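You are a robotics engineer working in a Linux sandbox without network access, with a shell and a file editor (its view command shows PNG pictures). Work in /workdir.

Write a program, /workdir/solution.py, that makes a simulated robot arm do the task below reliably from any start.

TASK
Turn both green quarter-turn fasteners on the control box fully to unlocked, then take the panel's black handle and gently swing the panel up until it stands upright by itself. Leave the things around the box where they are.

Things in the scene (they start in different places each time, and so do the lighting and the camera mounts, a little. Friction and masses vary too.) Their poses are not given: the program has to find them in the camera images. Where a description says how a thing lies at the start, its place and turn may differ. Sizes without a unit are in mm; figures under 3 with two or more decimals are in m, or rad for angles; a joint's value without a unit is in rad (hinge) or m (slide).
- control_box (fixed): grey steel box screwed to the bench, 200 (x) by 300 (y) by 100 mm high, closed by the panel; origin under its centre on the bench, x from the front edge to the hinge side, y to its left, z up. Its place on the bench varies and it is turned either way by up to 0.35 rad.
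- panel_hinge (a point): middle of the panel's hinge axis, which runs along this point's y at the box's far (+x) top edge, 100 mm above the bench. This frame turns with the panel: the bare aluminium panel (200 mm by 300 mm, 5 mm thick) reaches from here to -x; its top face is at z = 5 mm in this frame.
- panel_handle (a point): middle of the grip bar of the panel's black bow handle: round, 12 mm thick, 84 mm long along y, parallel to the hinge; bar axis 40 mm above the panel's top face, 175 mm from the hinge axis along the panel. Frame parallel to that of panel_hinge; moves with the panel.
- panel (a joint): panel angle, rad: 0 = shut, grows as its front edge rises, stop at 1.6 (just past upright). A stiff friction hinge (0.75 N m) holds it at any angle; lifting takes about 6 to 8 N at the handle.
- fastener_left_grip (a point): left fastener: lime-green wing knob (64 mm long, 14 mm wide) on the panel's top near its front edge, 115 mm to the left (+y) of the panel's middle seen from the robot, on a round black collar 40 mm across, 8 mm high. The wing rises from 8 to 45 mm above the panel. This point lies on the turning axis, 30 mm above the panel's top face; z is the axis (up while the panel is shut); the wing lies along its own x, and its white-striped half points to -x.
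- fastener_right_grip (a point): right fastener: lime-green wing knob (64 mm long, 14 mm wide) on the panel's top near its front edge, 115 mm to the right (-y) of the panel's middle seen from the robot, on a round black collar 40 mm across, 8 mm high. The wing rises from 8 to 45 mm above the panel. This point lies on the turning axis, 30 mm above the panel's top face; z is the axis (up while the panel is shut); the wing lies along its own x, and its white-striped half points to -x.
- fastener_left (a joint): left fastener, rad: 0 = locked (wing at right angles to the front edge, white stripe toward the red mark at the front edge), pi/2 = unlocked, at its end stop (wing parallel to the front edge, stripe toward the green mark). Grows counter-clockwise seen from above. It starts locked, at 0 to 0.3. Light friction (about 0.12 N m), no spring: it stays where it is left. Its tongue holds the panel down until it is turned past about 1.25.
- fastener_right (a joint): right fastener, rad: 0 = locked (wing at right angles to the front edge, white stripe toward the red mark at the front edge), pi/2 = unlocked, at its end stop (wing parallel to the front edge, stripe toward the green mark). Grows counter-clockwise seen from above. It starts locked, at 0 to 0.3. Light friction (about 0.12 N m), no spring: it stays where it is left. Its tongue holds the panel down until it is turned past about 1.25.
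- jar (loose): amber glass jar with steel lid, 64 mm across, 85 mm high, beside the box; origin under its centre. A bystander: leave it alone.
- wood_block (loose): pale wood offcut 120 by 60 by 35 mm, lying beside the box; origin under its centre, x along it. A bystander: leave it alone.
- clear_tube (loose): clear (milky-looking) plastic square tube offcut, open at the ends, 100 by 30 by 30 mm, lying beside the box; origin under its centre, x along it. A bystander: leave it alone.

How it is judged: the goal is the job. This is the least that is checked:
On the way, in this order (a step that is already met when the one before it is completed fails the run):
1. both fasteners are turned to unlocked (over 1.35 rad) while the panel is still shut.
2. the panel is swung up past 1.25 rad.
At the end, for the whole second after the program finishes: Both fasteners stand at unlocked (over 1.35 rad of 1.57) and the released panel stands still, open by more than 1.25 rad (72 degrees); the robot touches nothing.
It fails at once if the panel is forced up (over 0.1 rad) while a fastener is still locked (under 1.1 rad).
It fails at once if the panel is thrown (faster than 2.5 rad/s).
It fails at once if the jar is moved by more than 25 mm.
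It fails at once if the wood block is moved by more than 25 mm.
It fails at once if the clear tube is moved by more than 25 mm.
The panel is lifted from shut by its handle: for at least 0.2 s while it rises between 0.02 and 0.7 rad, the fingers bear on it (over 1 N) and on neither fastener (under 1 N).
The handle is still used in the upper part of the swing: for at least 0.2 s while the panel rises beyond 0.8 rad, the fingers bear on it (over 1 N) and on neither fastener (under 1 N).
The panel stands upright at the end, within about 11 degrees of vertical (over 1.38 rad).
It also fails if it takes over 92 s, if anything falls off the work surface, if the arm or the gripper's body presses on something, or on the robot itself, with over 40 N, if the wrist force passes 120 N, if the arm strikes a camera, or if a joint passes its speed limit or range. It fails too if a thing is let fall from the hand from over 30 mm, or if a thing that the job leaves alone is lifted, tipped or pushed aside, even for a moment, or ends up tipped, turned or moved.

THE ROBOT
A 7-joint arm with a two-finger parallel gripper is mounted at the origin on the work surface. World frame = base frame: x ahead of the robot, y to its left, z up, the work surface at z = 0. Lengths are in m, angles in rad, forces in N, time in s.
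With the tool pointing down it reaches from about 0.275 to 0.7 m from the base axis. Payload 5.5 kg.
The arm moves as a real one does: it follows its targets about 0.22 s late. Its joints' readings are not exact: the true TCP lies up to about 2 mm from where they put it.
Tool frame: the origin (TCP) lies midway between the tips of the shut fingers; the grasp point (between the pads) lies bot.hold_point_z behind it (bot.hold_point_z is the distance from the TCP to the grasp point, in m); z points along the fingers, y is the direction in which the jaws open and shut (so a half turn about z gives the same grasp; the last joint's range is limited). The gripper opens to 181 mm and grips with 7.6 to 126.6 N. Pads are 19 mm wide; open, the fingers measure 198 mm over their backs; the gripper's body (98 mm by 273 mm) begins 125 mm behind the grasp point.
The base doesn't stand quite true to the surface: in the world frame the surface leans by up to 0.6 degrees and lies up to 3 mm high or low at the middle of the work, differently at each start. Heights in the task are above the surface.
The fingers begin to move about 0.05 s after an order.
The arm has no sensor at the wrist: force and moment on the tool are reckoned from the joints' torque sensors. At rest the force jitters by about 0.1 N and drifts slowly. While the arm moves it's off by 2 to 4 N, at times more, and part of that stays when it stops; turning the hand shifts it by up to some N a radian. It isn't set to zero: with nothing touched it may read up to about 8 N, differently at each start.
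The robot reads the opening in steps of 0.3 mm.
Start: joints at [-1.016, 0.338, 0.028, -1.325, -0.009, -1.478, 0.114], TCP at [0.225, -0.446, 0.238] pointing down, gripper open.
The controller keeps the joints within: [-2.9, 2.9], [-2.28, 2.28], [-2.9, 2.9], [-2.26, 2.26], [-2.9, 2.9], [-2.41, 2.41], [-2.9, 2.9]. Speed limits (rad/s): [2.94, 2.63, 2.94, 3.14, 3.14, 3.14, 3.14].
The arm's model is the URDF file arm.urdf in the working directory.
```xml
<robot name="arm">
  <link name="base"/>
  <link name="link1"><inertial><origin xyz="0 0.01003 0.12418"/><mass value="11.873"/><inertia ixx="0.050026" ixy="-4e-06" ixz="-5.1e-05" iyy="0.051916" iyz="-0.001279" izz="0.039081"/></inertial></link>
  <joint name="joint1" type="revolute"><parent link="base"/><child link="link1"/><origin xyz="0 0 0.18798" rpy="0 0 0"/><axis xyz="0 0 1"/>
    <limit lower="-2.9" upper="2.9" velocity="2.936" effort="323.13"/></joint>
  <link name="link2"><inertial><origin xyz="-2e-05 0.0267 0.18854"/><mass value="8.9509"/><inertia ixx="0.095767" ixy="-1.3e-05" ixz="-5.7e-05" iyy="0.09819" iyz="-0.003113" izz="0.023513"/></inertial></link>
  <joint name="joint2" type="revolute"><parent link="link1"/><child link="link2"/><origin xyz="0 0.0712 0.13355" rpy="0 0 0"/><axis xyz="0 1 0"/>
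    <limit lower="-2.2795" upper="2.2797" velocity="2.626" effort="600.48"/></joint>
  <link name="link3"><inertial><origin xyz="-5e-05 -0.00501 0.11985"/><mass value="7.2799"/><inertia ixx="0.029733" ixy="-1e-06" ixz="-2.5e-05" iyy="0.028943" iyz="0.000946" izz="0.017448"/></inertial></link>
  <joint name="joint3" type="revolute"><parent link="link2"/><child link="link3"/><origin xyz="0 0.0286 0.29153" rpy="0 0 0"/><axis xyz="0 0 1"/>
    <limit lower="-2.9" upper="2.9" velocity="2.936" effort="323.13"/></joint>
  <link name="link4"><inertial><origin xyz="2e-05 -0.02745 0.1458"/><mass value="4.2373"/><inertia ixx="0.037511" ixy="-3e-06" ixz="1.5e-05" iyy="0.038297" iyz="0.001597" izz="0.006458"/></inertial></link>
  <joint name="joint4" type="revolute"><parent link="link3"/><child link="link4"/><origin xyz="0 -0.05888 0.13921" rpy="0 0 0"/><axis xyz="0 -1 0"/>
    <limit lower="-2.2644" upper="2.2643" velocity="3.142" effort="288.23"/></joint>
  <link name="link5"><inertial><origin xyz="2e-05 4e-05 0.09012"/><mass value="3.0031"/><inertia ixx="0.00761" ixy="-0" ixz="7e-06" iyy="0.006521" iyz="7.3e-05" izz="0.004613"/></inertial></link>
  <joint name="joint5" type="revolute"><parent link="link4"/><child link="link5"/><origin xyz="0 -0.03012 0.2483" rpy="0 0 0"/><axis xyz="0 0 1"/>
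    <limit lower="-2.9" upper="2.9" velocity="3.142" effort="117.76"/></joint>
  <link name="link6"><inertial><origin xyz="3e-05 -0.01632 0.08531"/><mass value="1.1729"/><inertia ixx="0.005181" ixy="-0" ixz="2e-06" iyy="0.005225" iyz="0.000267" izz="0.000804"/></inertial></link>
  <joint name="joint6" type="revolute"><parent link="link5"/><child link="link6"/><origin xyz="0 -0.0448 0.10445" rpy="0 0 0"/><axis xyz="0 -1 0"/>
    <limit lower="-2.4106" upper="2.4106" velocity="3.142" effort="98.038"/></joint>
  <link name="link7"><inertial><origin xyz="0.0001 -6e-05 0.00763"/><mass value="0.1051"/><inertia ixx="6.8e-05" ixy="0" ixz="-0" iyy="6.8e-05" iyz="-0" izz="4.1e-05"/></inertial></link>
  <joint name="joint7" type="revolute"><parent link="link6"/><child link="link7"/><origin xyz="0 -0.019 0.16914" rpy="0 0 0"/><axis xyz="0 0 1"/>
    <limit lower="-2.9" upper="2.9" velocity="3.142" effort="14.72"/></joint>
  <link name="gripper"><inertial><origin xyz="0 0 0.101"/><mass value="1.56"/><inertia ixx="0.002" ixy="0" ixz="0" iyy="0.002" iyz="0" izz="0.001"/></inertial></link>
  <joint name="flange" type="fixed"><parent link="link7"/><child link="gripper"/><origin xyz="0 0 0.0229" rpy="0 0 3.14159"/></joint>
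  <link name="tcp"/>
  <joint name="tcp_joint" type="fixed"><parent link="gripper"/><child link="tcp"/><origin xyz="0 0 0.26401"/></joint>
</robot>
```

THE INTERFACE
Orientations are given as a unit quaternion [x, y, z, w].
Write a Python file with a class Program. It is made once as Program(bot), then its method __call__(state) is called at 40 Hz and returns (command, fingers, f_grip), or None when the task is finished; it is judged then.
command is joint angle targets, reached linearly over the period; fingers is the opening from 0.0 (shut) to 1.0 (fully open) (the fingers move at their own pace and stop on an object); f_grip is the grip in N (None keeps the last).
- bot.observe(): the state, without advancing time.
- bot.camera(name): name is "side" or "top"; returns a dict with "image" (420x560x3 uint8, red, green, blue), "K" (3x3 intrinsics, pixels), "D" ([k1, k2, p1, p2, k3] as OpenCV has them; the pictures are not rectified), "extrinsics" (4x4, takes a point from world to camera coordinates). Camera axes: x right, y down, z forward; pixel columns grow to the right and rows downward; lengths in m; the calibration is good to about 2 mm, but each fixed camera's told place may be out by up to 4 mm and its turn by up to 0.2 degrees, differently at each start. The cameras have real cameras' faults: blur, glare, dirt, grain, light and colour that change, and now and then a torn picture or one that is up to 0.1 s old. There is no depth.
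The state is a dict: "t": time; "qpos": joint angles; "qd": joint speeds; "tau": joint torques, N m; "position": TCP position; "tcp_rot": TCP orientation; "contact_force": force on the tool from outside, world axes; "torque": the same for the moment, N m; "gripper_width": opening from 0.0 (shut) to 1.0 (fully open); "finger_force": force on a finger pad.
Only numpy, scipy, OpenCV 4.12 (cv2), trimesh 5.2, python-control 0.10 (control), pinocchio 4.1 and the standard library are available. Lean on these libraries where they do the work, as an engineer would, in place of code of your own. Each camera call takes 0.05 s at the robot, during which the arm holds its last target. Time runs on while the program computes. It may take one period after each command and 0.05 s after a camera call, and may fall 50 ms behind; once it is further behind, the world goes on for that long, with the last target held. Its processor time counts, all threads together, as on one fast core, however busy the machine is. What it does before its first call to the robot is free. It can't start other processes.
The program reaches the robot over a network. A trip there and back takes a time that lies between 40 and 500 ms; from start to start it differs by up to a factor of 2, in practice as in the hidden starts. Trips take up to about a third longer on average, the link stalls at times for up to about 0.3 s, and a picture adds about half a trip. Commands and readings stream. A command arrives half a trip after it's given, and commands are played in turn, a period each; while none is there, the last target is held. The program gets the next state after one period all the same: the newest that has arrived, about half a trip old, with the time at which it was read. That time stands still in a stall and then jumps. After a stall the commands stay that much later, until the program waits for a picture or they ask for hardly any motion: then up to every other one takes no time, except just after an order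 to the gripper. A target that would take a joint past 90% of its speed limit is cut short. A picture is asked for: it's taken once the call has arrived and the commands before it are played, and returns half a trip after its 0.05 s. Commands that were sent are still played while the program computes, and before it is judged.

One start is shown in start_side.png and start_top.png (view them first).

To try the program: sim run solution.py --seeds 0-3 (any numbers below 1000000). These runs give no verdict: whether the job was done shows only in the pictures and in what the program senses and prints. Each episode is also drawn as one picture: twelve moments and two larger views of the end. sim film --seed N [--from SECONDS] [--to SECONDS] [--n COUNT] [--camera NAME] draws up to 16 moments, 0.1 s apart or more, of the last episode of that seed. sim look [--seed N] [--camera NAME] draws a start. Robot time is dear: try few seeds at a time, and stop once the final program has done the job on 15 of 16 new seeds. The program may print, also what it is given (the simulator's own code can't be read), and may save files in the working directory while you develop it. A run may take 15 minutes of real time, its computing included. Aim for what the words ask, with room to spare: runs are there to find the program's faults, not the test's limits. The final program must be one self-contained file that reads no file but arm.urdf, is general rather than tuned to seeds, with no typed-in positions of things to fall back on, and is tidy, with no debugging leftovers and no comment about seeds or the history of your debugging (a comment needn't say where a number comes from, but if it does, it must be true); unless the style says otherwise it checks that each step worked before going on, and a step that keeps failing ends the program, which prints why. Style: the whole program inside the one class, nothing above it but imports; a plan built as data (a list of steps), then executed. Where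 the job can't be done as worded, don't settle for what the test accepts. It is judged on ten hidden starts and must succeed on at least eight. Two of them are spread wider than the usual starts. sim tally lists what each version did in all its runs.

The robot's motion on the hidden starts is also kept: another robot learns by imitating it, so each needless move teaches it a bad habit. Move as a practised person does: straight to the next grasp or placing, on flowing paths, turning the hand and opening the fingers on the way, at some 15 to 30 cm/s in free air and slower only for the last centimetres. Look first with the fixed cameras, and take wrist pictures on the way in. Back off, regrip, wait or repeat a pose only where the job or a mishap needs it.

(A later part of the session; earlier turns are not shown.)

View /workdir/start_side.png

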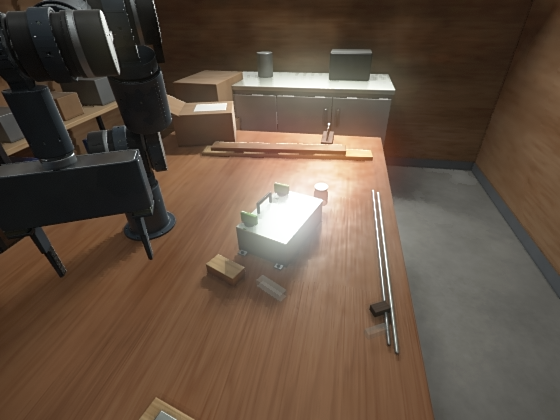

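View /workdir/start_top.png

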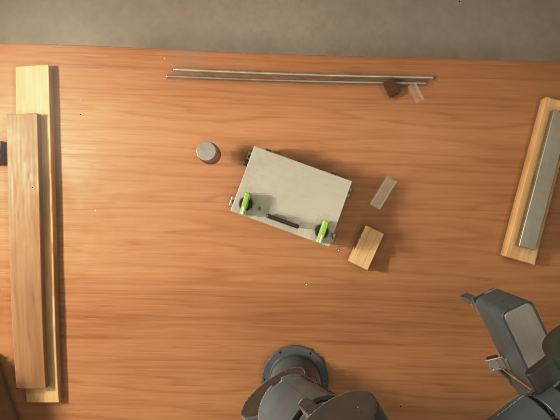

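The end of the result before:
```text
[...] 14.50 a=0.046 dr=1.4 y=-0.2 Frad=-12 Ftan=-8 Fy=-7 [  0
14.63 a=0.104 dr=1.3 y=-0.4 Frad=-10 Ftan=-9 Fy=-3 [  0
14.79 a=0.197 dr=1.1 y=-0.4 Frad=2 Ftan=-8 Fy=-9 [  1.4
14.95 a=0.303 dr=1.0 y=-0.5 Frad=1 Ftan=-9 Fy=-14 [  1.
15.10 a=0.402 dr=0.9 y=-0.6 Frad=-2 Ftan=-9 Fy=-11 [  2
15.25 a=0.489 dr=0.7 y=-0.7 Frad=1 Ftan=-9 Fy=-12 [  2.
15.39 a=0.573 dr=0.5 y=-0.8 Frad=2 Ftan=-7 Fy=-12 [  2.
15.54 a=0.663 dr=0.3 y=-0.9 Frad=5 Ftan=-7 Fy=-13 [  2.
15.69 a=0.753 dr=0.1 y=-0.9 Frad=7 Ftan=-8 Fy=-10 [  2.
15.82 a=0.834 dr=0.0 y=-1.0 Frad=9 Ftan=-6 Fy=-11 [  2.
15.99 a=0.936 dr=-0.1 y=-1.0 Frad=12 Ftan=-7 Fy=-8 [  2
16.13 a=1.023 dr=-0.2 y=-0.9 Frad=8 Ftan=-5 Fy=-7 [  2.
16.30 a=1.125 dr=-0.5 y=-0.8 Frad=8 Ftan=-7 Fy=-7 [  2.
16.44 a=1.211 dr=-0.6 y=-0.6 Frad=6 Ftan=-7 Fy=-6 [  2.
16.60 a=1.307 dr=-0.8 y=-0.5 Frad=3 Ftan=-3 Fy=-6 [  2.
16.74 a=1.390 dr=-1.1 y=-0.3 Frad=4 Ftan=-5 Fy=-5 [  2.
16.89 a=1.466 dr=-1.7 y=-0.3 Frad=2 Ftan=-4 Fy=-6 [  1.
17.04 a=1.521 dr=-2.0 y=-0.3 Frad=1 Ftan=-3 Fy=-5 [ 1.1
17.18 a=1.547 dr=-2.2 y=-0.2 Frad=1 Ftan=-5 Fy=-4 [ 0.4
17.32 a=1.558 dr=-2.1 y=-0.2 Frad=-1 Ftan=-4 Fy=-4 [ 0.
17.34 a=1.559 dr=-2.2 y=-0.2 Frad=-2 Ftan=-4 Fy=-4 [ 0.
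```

```bash
cd /workdir; sed -n 1,300p solution.py; awk 'length>105' solution.py; sim run solution.py --seeds 2000-2007 | grep -v -e drawn -e printed
```

```text
import cv2
import numpy as np
import pinocchio as pin
from scipy.ndimage import map_coordinates
from scipy.optimize import least_squares
from scipy.spatial.transform import Rotation


class Program:
    """Unlocks the control box's two fasteners and swings its panel upright.

    The box is [x, y, z, yaw] of the middle of its hinge. A hand pose is [x, y, z, yaw, lean]
    of the TCP: yaw is the heading of the pads' faces, and lean tips the fingers from straight
    down toward the tool's y. Steps and motions are generators of robot commands; one that
    goes wrong raises RuntimeError.
    """

    # The box, in the hinge's frame with the panel shut (m, rad).
    HINGE_HEIGHT = 0.100
    PANEL_DEPTH, PANEL_HALF_WIDTH, PANEL_TOP = 0.200, 0.150, 0.005
    BAR = np.array([-0.175, 0.0, 0.045])
    BAR_THICKNESS, BAR_HALF_LENGTH = 0.012, 0.042
    KNOB_X, KNOB_GRIP_Z = -0.165, 0.035
    KNOB_Y = {"left": 0.115, "right": -0.115}
    COLLAR_RADIUS = 0.020
    WING_HALF_LENGTH, WING_THICKNESS, WING_TOP = 0.032, 0.014, 0.050
    LOCKED_MAX, UNLOCKED, UPRIGHT = 0.3, np.pi / 2, np.pi / 2

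    # The robot.
    PERIOD = 0.025
    FULL_GAP = 0.181
    SHOULDER = np.array([0.0, 0.0, 0.3215])
    WRIST_TO_TCP = 0.456
    EASY_REACH = 0.74                        # shoulder to wrist, with the elbow still bent
    MOVING_JOINTS = [0, 1, 3, 4, 5, 6]       # the elbow's swivel is held: a wing turn is one joint

    # How the job is done.
    SPEED, TURN_RATE, SWING_RATE = 0.28, 1.6, 0.6
    RAMP = 0.5                               # s to get up to speed
    HOP = 0.055                              # straight way into and out of a grasp
    WIDE_GAP, NARROW_GAP = 0.044, 0.026      # the narrow one keeps a finger off the raised panel
    GRIP = 16.0                              # N; light, so that the bar can turn in the pads
    OVERTURN = 0.04                          # taken up by the pads at a wing's end stop
    BAR_DEPTH, BAR_ROLL = 0.020, 0.008       # from the finger tips, and how far it rolls to them
    MAX_LEAN = 0.38                          # more brings a finger against the upright panel
    CENTRING_RATE = 4.0                      # 1/s
    FORCE_LIMIT = 65.0
    PATIENCE = 2.5
    TRIES = 3

    # The search for the box: grid size (m) and half the template's width (cells).
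    CELL, TEMPLATE_HALF = 0.004, 38

    def __init__(self, bot):
        self.bot = bot
        self.model = pin.buildModelFromUrdf("arm.urdf")
        self.data = self.model.createData()
        self.tcp = self.model.getFrameId("tcp")
        self.templates = {yaw: self.front_template(yaw) for yaw in np.arange(-0.9, 0.91, 0.06)}

        self.state = bot.observe()
        self.q = np.array(self.state["qpos"])
        self.pose = np.r_[self.state["position"], self.hand_yaw(), 0.0]
        self.home = self.pose.copy()
        self.rest_force = np.array(self.state["contact_force"])
        self.gap = self.FULL_GAP
        self.engaged = False                 # the fingers are down around a wing or the bar

        self.box = None
        self.wing = {}
        self.wing_max = dict.fromkeys(self.KNOB_Y, self.LOCKED_MAX)
        self.panel = 0.0

        # Each step: its name, what to do, and what to do before it is tried again.
        plan = [
            ("find the box", self.look, self.pause),
            ("unlock the right fastener", lambda: self.unlock("right"), self.look_again),
            ("unlock the left fastener", lambda: self.unlock("left"), self.look_again),
            ("swing the panel up", self.swing_up, self.leave_handle),
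            ("let go of the handle", self.withdraw, self.pause),
        ]
        self.commands = self.execute(plan)

    def __call__(self, state):
        self.state = state
        return next(self.commands, None)

    def execute(self, plan):
        for name, step, recover in plan:
            for attempt in range(self.TRIES):
                try:
                    if attempt:
                        yield from recover()
                    yield from step()
                    break
                except RuntimeError as fault:
                    print(f"Could not {name}: {fault}.")
            else:
                print(f"Stopping: {self.TRIES} tries to {name} failed.")
                yield from self.back_off()
                return
        print("Both fasteners are unlocked and the panel stands open.")

    # ---------------------------------------------------------------- steps

    def look(self):
        """Finds the box and the wings' angles with the fixed cameras."""
        top, side, second = (self.picture(camera) for camera in ("top", "side", "top"))
        rough, match = self.search_box(top)
        box, support = self.fit_outline(top, rough)
        if match < 0.35 or support < 0.6:
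            raise RuntimeError(f"no clear view of it (match {match:.2f}, outline {support:.2f})")
        if np.linalg.norm(self.fit_outline(second, box)[0][:2] - box[:2]) > 0.002:
            raise RuntimeError("two pictures disagree")
        self.wing = {name: self.wing_angle(top, box, name) for name in self.KNOB_Y}

        # The two cameras' mounting errors partly cancel. The side one judges its depth, y, poorly.
        other, support = self.fit_outline(side, box)
        if support > 0.45 and np.all(np.abs(other - box) < [0.012, 0.015, np.inf, 0.03]):
            box[:2] += (other - box)[:2] * [0.45, 0.25]
        self.box = box
        yield self.command(self.pose)

    def unlock(self, name):
        """Takes a wing from above and turns it against its end stop."""
        grip_point = self.to_world(self.box, [self.KNOB_X, self.KNOB_Y[name], self.KNOB_GRIP_Z])
        grasp = np.r_[grip_point - [0, 0, self.bot.hold_point_z], self.box[3] + self.wing[name], 0]
        self.wing_max[name] = self.UNLOCKED
        yield from self.reach(grasp, self.WIDE_GAP)
        yield from self.close_on(self.WING_THICKNESS)

        stop = self.box[3] + self.UNLOCKED
        turn = stop + self.OVERTURN - grasp[3]
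        duration = turn / self.TURN_RATE + self.RAMP
        for t in self.ticks(duration):
            self.check_force()
            self.centre_on(self.WING_THICKNESS)
            yaw = grasp[3] + turn * self.ease(t, duration, self.RAMP)
            yield self.command(np.r_[self.pose[:3], yaw, 0])
        yield from self.wait_for(lambda: self.hand_yaw() > stop and self.holds(self.WING_THICKNESS),
                                 "the wing did not come round with the hand", self.WING_THICKNESS)
        yield from self.open_to(self.WIDE_GAP)

    def swing_up(self):
        """Pinches the handle's bar and leads it round the hinge, letting it turn in the pads."""
        lean, start = self.lean_to_reach(), self.panel
        gap = self.WIDE_GAP if start < self.UPRIGHT / 2 else self.NARROW_GAP
        yield from self.reach(self.bar_pose(start, lean), gap)
        yield from self.close_on(self.BAR_THICKNESS)

        ramp = 1.5 * self.RAMP
        duration = abs(self.UPRIGHT - start) / self.SWING_RATE + ramp
        for t in self.ticks(duration):
            self.track_panel()
            self.check_force()
            angle = start + (self.UPRIGHT - start) * self.ease(t, duration, ramp)
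            yield self.command(self.bar_pose(angle, lean))
        yield from self.wait_for(lambda: self.track_panel() > self.UPRIGHT - 0.05,
                                 "the panel stopped short of upright")

    def withdraw(self):
        yield from self.back_off()
        yield from self.wait_for(
            lambda: np.linalg.norm(self.state["position"] - self.pose[:3]) < 0.01
            and self.state["finger_force"] < 1.0, "the hand did not come free")

    def look_again(self):
        """Takes the arm out of the top camera's view of the box, and looks."""
        yield from self.back_off()
        yield from self.follow([(self.home - self.pose, 0.0, self.time_for(self.home - self.pose))])
        yield from self.look()

    def leave_handle(self):
        """Lets the arm come to rest, notes where the panel is left, and backs off."""
        yield from self.pause(1.0)
        if self.holds(self.BAR_THICKNESS):
            self.track_panel()
        yield from self.back_off()

    def back_off(self):
        if self.engaged:
            yield from self.open_to(max(self.gap, self.NARROW_GAP))
            self.engaged = False
            yield from self.follow([(self.way_out(self.pose), 0.0, 0.7)], guarded=False)

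    def pause(self, seconds=0.3):
        for _ in self.ticks(seconds):
            yield self.command(self.pose)

    # ---------------------------------------------------------------- the handle's path

    def bar_depth(self, angle):
        """The bar rolls along a pad toward its tip early in the swing; later it spins in place."""
        return self.BAR_DEPTH - self.BAR_ROLL * np.sin(angle)

    def bar_pose(self, angle, lean):
        pose = np.r_[self.to_world(self.box, self.BAR, angle), self.box[3] + np.pi / 2, lean]
        pose[:3] += self.bar_depth(angle) * self.hand_axes(pose)[:, 2]
        return pose

    def track_panel(self):
        """The panel's angle, from where the hand is. A bar just lost is at the finger tips."""
        held = self.holds(self.BAR_THICKNESS, pried=np.inf)
        depth = self.bar_depth(self.panel) if held else 0.0
        bar = self.state["position"] - depth * self.hand_axes(self.pose)[:, 2]
        x, _, z = (bar - self.box[:3]) @ self.box_axes(self.box[3])
        self.panel = max(np.arctan2(z, -x) - np.arctan2(self.BAR[2], -self.BAR[0]), 0.0)
        if not held:
            raise RuntimeError(f"the handle slipped at {self.panel:.2f} rad")
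        return self.panel

    def lean_to_reach(self):
        """The least lean of the hand with which the arm can leave the upright panel's handle."""
        for lean in np.arange(0.0, self.MAX_LEAN, 0.02):
            pose = self.bar_pose(self.UPRIGHT, lean)
            wrist = pose[:3] - (self.HOP + self.WRIST_TO_TCP) * self.hand_axes(pose)[:, 2]
            if np.linalg.norm(wrist - self.SHOULDER) < self.EASY_REACH:
                return lean
        return self.MAX_LEAN

    # ---------------------------------------------------------------- motions

    def reach(self, grasp, gap):
        """One flowing arc: out of the last grasp, across, and along the fingers into the next."""
        out = self.way_out(self.pose) * self.engaged
        into = -self.way_out(grasp)
        across = grasp - self.pose - out - into
        start, duration = 0.2 * self.engaged, self.time_for(across)
        self.gap, self.engaged = gap, True
        yield from self.follow([(out, 0.0, 0.65), (across, start, duration),
                                (into, start + duration - 0.5, 0.85)])

    def follow(self, legs, guarded=True):
        """Moves by the sum of legs (change of pose, start time, duration), which may overlap."""
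        origin = self.pose
        for t in self.ticks(max(start + duration for _, start, duration in legs)):
            if guarded:
                self.check_force()
            yield self.command(origin + sum(change * self.ease(t - start, duration, self.RAMP)
                                            for change, start, duration in legs))

    def close_on(self, thickness):
        """Shuts the fingers softly, while the arm is still settling, and checks the grasp."""
        for self.gap in np.linspace(self.gap, 0.0, 20):
            yield self.command(self.pose)
        yield from self.wait_for(lambda: self.holds(thickness),
                                 "the fingers did not get hold of it", thickness)

    def centre_on(self, thickness):
        """Eases the hand's target, and the box with it, toward the middle of what the pads feel.

        The arm gives way to a part gripped off centre, and if that is not enough the jaws stay
        wider than the part. Both tell better than the cameras where it is.
        """
        if self.state["finger_force"] < 0.3 * self.GRIP:
            return
        jaws = Rotation.from_quat(self.state["tcp_rot"]).as_matrix()[:, 1]
        push = (self.state["contact_force"] - self.rest_force) @ jaws
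        slack = max(self.state["gripper_width"] * self.FULL_GAP - thickness, 0.0) / 2
        miss = (self.state["position"] - self.pose[:3]) @ jaws + np.sign(push) * slack
        shift = self.CENTRING_RATE * self.PERIOD * miss * jaws[:2]
        self.box[:2] += shift
        self.pose = self.pose + np.r_[shift, 0, 0, 0]

    def open_to(self, gap):
        self.gap = gap
        yield from self.pause(0.15)

    def wait_for(self, condition, fault, thickness=None):
        """Holds until the readings meet a condition, centring on a part of a given thickness."""
        for _ in self.ticks(self.PATIENCE):
            if condition():
                return
            self.check_force()
            if thickness:
                self.centre_on(thickness)
            yield self.command(self.pose)
        raise RuntimeError(fault)

    def way_out(self, pose):
        return np.r_[-self.HOP * self.hand_axes(pose)[:, 2], 0.0, 0.0]

    def time_for(self, change):
        return self.RAMP + max(np.linalg.norm(change[:3]) / self.SPEED,
                               abs(change[3]) / self.TURN_RATE, self.RAMP)

    def ticks(self, duration):
        return self.PERIOD * np.arange(1, np.ceil(duration / self.PERIOD) + 1)

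    @staticmethod
    def ease(t, duration, ramp):
        """The share of a move done at time t: steady speed between two cosine ramps."""
        ramp = min(ramp, duration / 2)

        def covered(s):
            s = max(s, 0.0)
            return s / 2 - ramp / (2 * np.pi) * np.sin(np.pi * s / ramp) if s < ramp else s - ramp / 2

        t = min(t, duration)
        return (covered(t) - covered(t - duration + ramp)) / (duration - ramp)
seed 2000: ran (18.61 s, 0.34 s of it while the program computed)
  peaks (forces smoothed over 0.04 s; joint_speed as a share of its limit): {'wrist_N': 38.46, 'joint_speed': 0.66}
    Both fasteners are unlocked and the panel stands open.
seed 2001: ran (20.32 s, 0.33 s of it while the program computed)
  peaks (forces smoothed over 0.04 s; joint_speed as a share of its limit): {'wrist_N': 36.32, 'joint_speed': 0.63}
    Both fasteners are unlocked and the panel stands open.
seed 2002: ran (18.67 s, 0.35 s of it while the program computed)
  peaks (forces smoothed over 0.04 s; joint_speed as a share of its limit): {'wrist_N': 31.69, 'joint_speed': 0.67}
    Both fasteners are unlocked and the panel stands open.
seed 2003: ran (19.96 s, 0.33 s of it while the program computed)
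  peaks (forces smoothed over 0.04 s; joint_speed as a share of its limit): {'wrist_N': 40.79, 'joint_speed': 0.65}
    Both fasteners are unlocked and the panel stands open.
seed 2004: ran (19.28 s, 0.35 s of it while the program computed)
  peaks (forces smoothed over 0.04 s; joint_speed as a share of its limit): {'wrist_N': 28.21, 'joint_speed': 0.63}
    Both fasteners are unlocked and the panel stands open.
seed 2005: ran (18.62 s, 0.37 s of it while the program computed)
  peaks (forces smoothed over 0.04 s; joint_speed as a share of its limit): {'wrist_N': 34.61, 'joint_speed': 0.66}
    Both fasteners are unlocked and the panel stands open.
seed 2006: ran (18.76 s, 0.35 s of it while the program computed)
  peaks (forces smoothed over 0.04 s; joint_speed as a share of its limit): {'wrist_N': 44.77, 'joint_speed': 0.63}
    Both fasteners are unlocked and the panel stands open.
seed 2007: ran (19.19 s, 0.35 s of it while the program computed)
  peaks (forces smoothed over 0.04 s; joint_speed as a share of its limit): {'wrist_N': 35.92, 'joint_speed': 0.66}
    Both fasteners are unlocked and the panel stands open.
8 run
```

```bash
cd /workdir; sim run solution.py --seeds 2008-2015 | grep -v -e drawn -e printed; python - <<'E'
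import glob,cv2,numpy as np
for h,rg in enumerate((range(2000,2008),range(2008,2016))):
  T=[]
  for s in rg:
    im=cv2.imread(glob.glob(f'pics/film_*_{s}.png')[0])
    a=cv2.resize(im[70:180,85:235],(440,323),interpolation=cv2.INTER_CUBIC)
    b=cv2.resize(im[675+140:675+360,600+170:600+470],(440,323),interpolation=cv2.INTER_CUBIC)
    cv2.putText(a,str(s),(5,20),0,.7,(0,255,255),2);T.append(np.hstack([a,b]))
  cv2.imwrite(f'pics/end{h}.png',np.vstack([np.hstack(T[i:i+2]) for i in range(0,8,2)]))
E
sim tally
```

View /workdir/pics/end0.png

View /workdir/pics/end1.png

```text
seed 2008: ran (19.63 s, 0.34 s of it while the program computed)
  peaks (forces smoothed over 0.04 s; joint_speed as a share of its limit): {'wrist_N': 32.84, 'joint_speed': 0.61}
    Both fasteners are unlocked and the panel stands open.
seed 2009: ran (20.37 s, 0.35 s of it while the program computed)
  peaks (forces smoothed over 0.04 s; joint_speed as a share of its limit): {'wrist_N': 39.23, 'joint_speed': 0.66}
    Both fasteners are unlocked and the panel stands open.
seed 2010: ran (19.09 s, 0.36 s of it while the program computed)
  peaks (forces smoothed over 0.04 s; joint_speed as a share of its limit): {'wrist_N': 37.98, 'joint_speed': 0.65}
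    Both fasteners are unlocked and the panel stands open.
seed 2011: ran (18.08 s, 0.36 s of it while the program computed)
  peaks (forces smoothed over 0.04 s; joint_speed as a share of its limit): {'wrist_N': 27.7, 'joint_speed': 0.67}
    Both fasteners are unlocked and the panel stands open.
seed 2012: ran (18.4 s, 0.32 s of it while the program computed)
  peaks (forces smoothed over 0.04 s; joint_speed as a share of its limit): {'wrist_N': 25.98, 'joint_speed': 0.64}
    Both fasteners are unlocked and the panel stands open.
seed 2013: ran (18.02 s, 0.38 s of it while the program computed)
  peaks (forces smoothed over 0.04 s; joint_speed as a share of its limit): {'wrist_N': 44.91, 'joint_speed': 0.68}
    Both fasteners are unlocked and the panel stands open.
seed 2014: ran (19.64 s, 0.38 s of it while the program computed)
  peaks (forces smoothed over 0.04 s; joint_speed as a share of its limit): {'wrist_N': 31.44, 'joint_speed': 0.66}
    Both fasteners are unlocked and the panel stands open.
seed 2015: ran (19.42 s, 0.35 s of it while the program computed)
  peaks (forces smoothed over 0.04 s; joint_speed as a share of its limit): {'wrist_N': 39.71, 'joint_speed': 0.65}
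    Both fasteners are unlocked and the panel stands open.
8 run
version 1, probe.py: 2 runs, on seeds 0-1; peak wrist force 0 N, highest fall 0 mm, largest shift of a thing to be left alone 0 mm
version 2, probe.py: 12 runs, on seeds 2-13; peak wrist force 0 N, highest fall 0 mm, largest shift of a thing to be left alone 0 mm
version 3, dev.py: 2 runs, on seeds 0-1; peak wrist force 39 N, highest fall 0 mm, largest shift of a thing to be left alone 0 mm
version 4, dev.py: 2 runs, on seeds 0-1; peak wrist force 37 N, highest fall 0 mm, largest shift of a thing to be left alone 0 mm
version 5, dev.py: 1 runs, on seeds 2; peak wrist force 49 N, highest fall 0 mm, largest shift of a thing to be left alone 0 mm
version 6, dev.py: 1 runs, on seeds 2; peak wrist force 57 N, highest fall 0 mm, largest shift of a thing to be left alone 0 mm
version 7, dev.py: 1 runs, on seeds 2; peak wrist force 48 N, highest fall 0 mm, largest shift of a thing to be left alone 0 mm
version 8, dev.py: 4 runs, on seeds 100-103; peak wrist force 48 N, highest fall 0 mm, largest shift of a thing to be left alone 0 mm
version 9, dev.py: 2 runs, on seeds 101-102; peak wrist force 48 N, highest fall 0 mm, largest shift of a thing to be left alone 0 mm
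version 10, solution.py as it stands: 16 runs, on seeds 2000-2015; peak wrist force 45 N, highest fall 0 mm, largest shift of a thing to be left alone 0 mm
```

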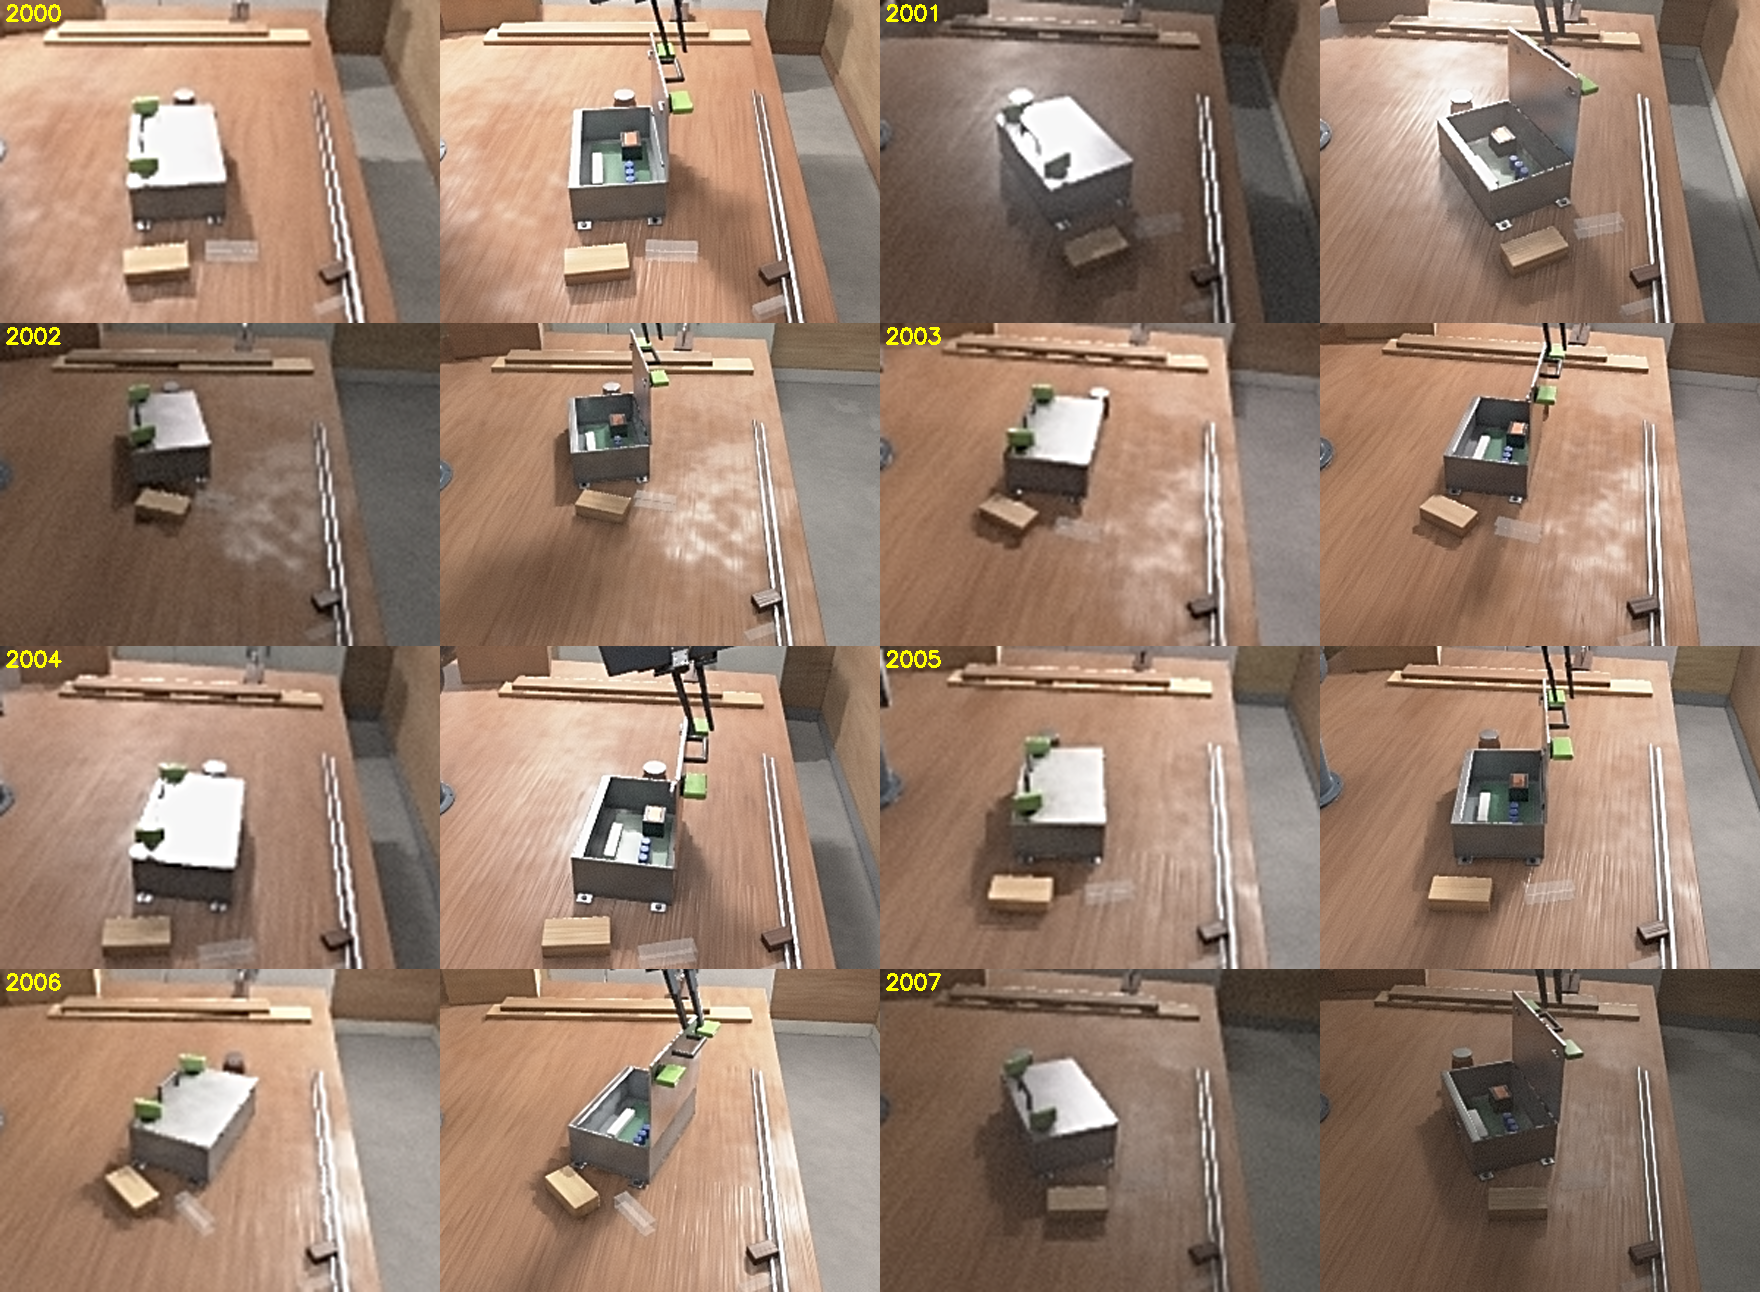

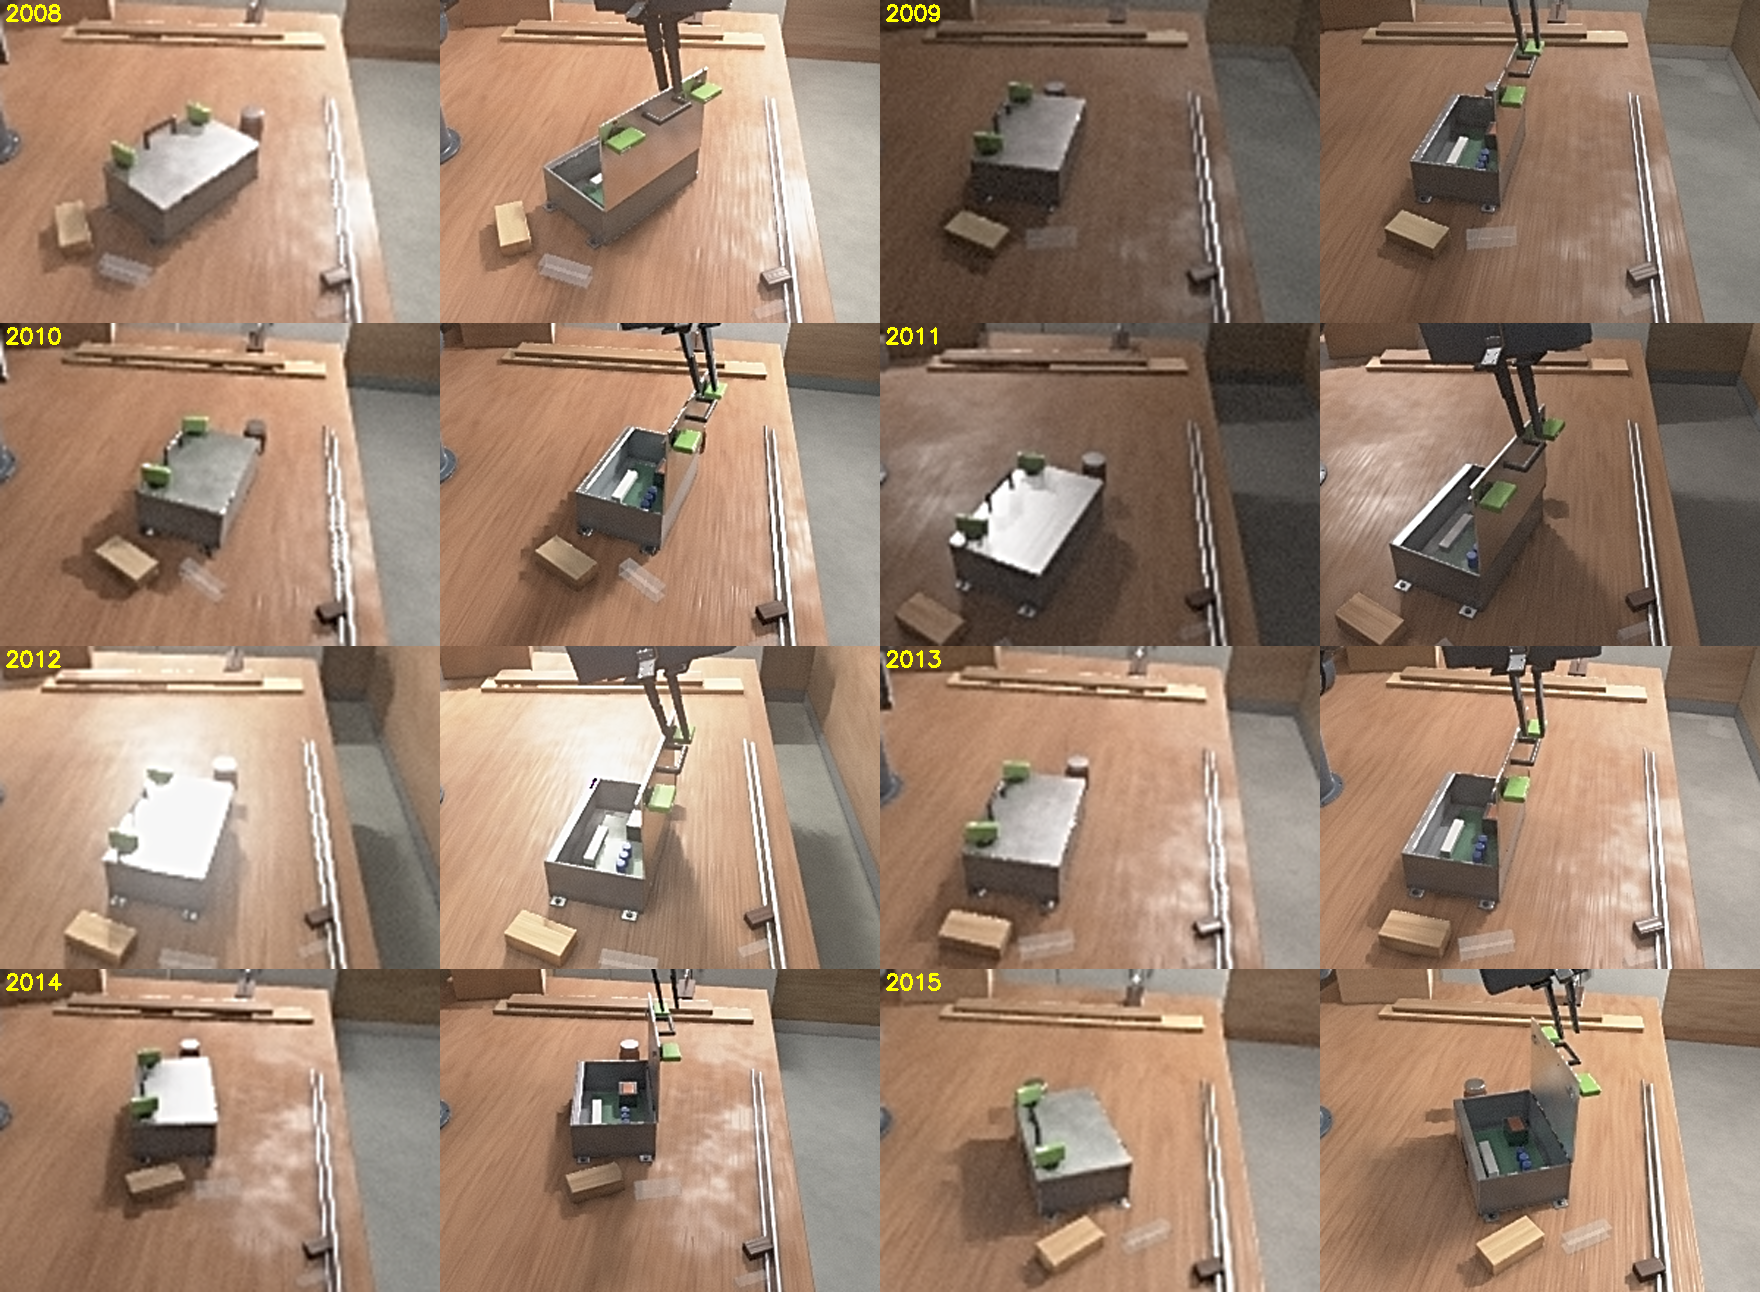

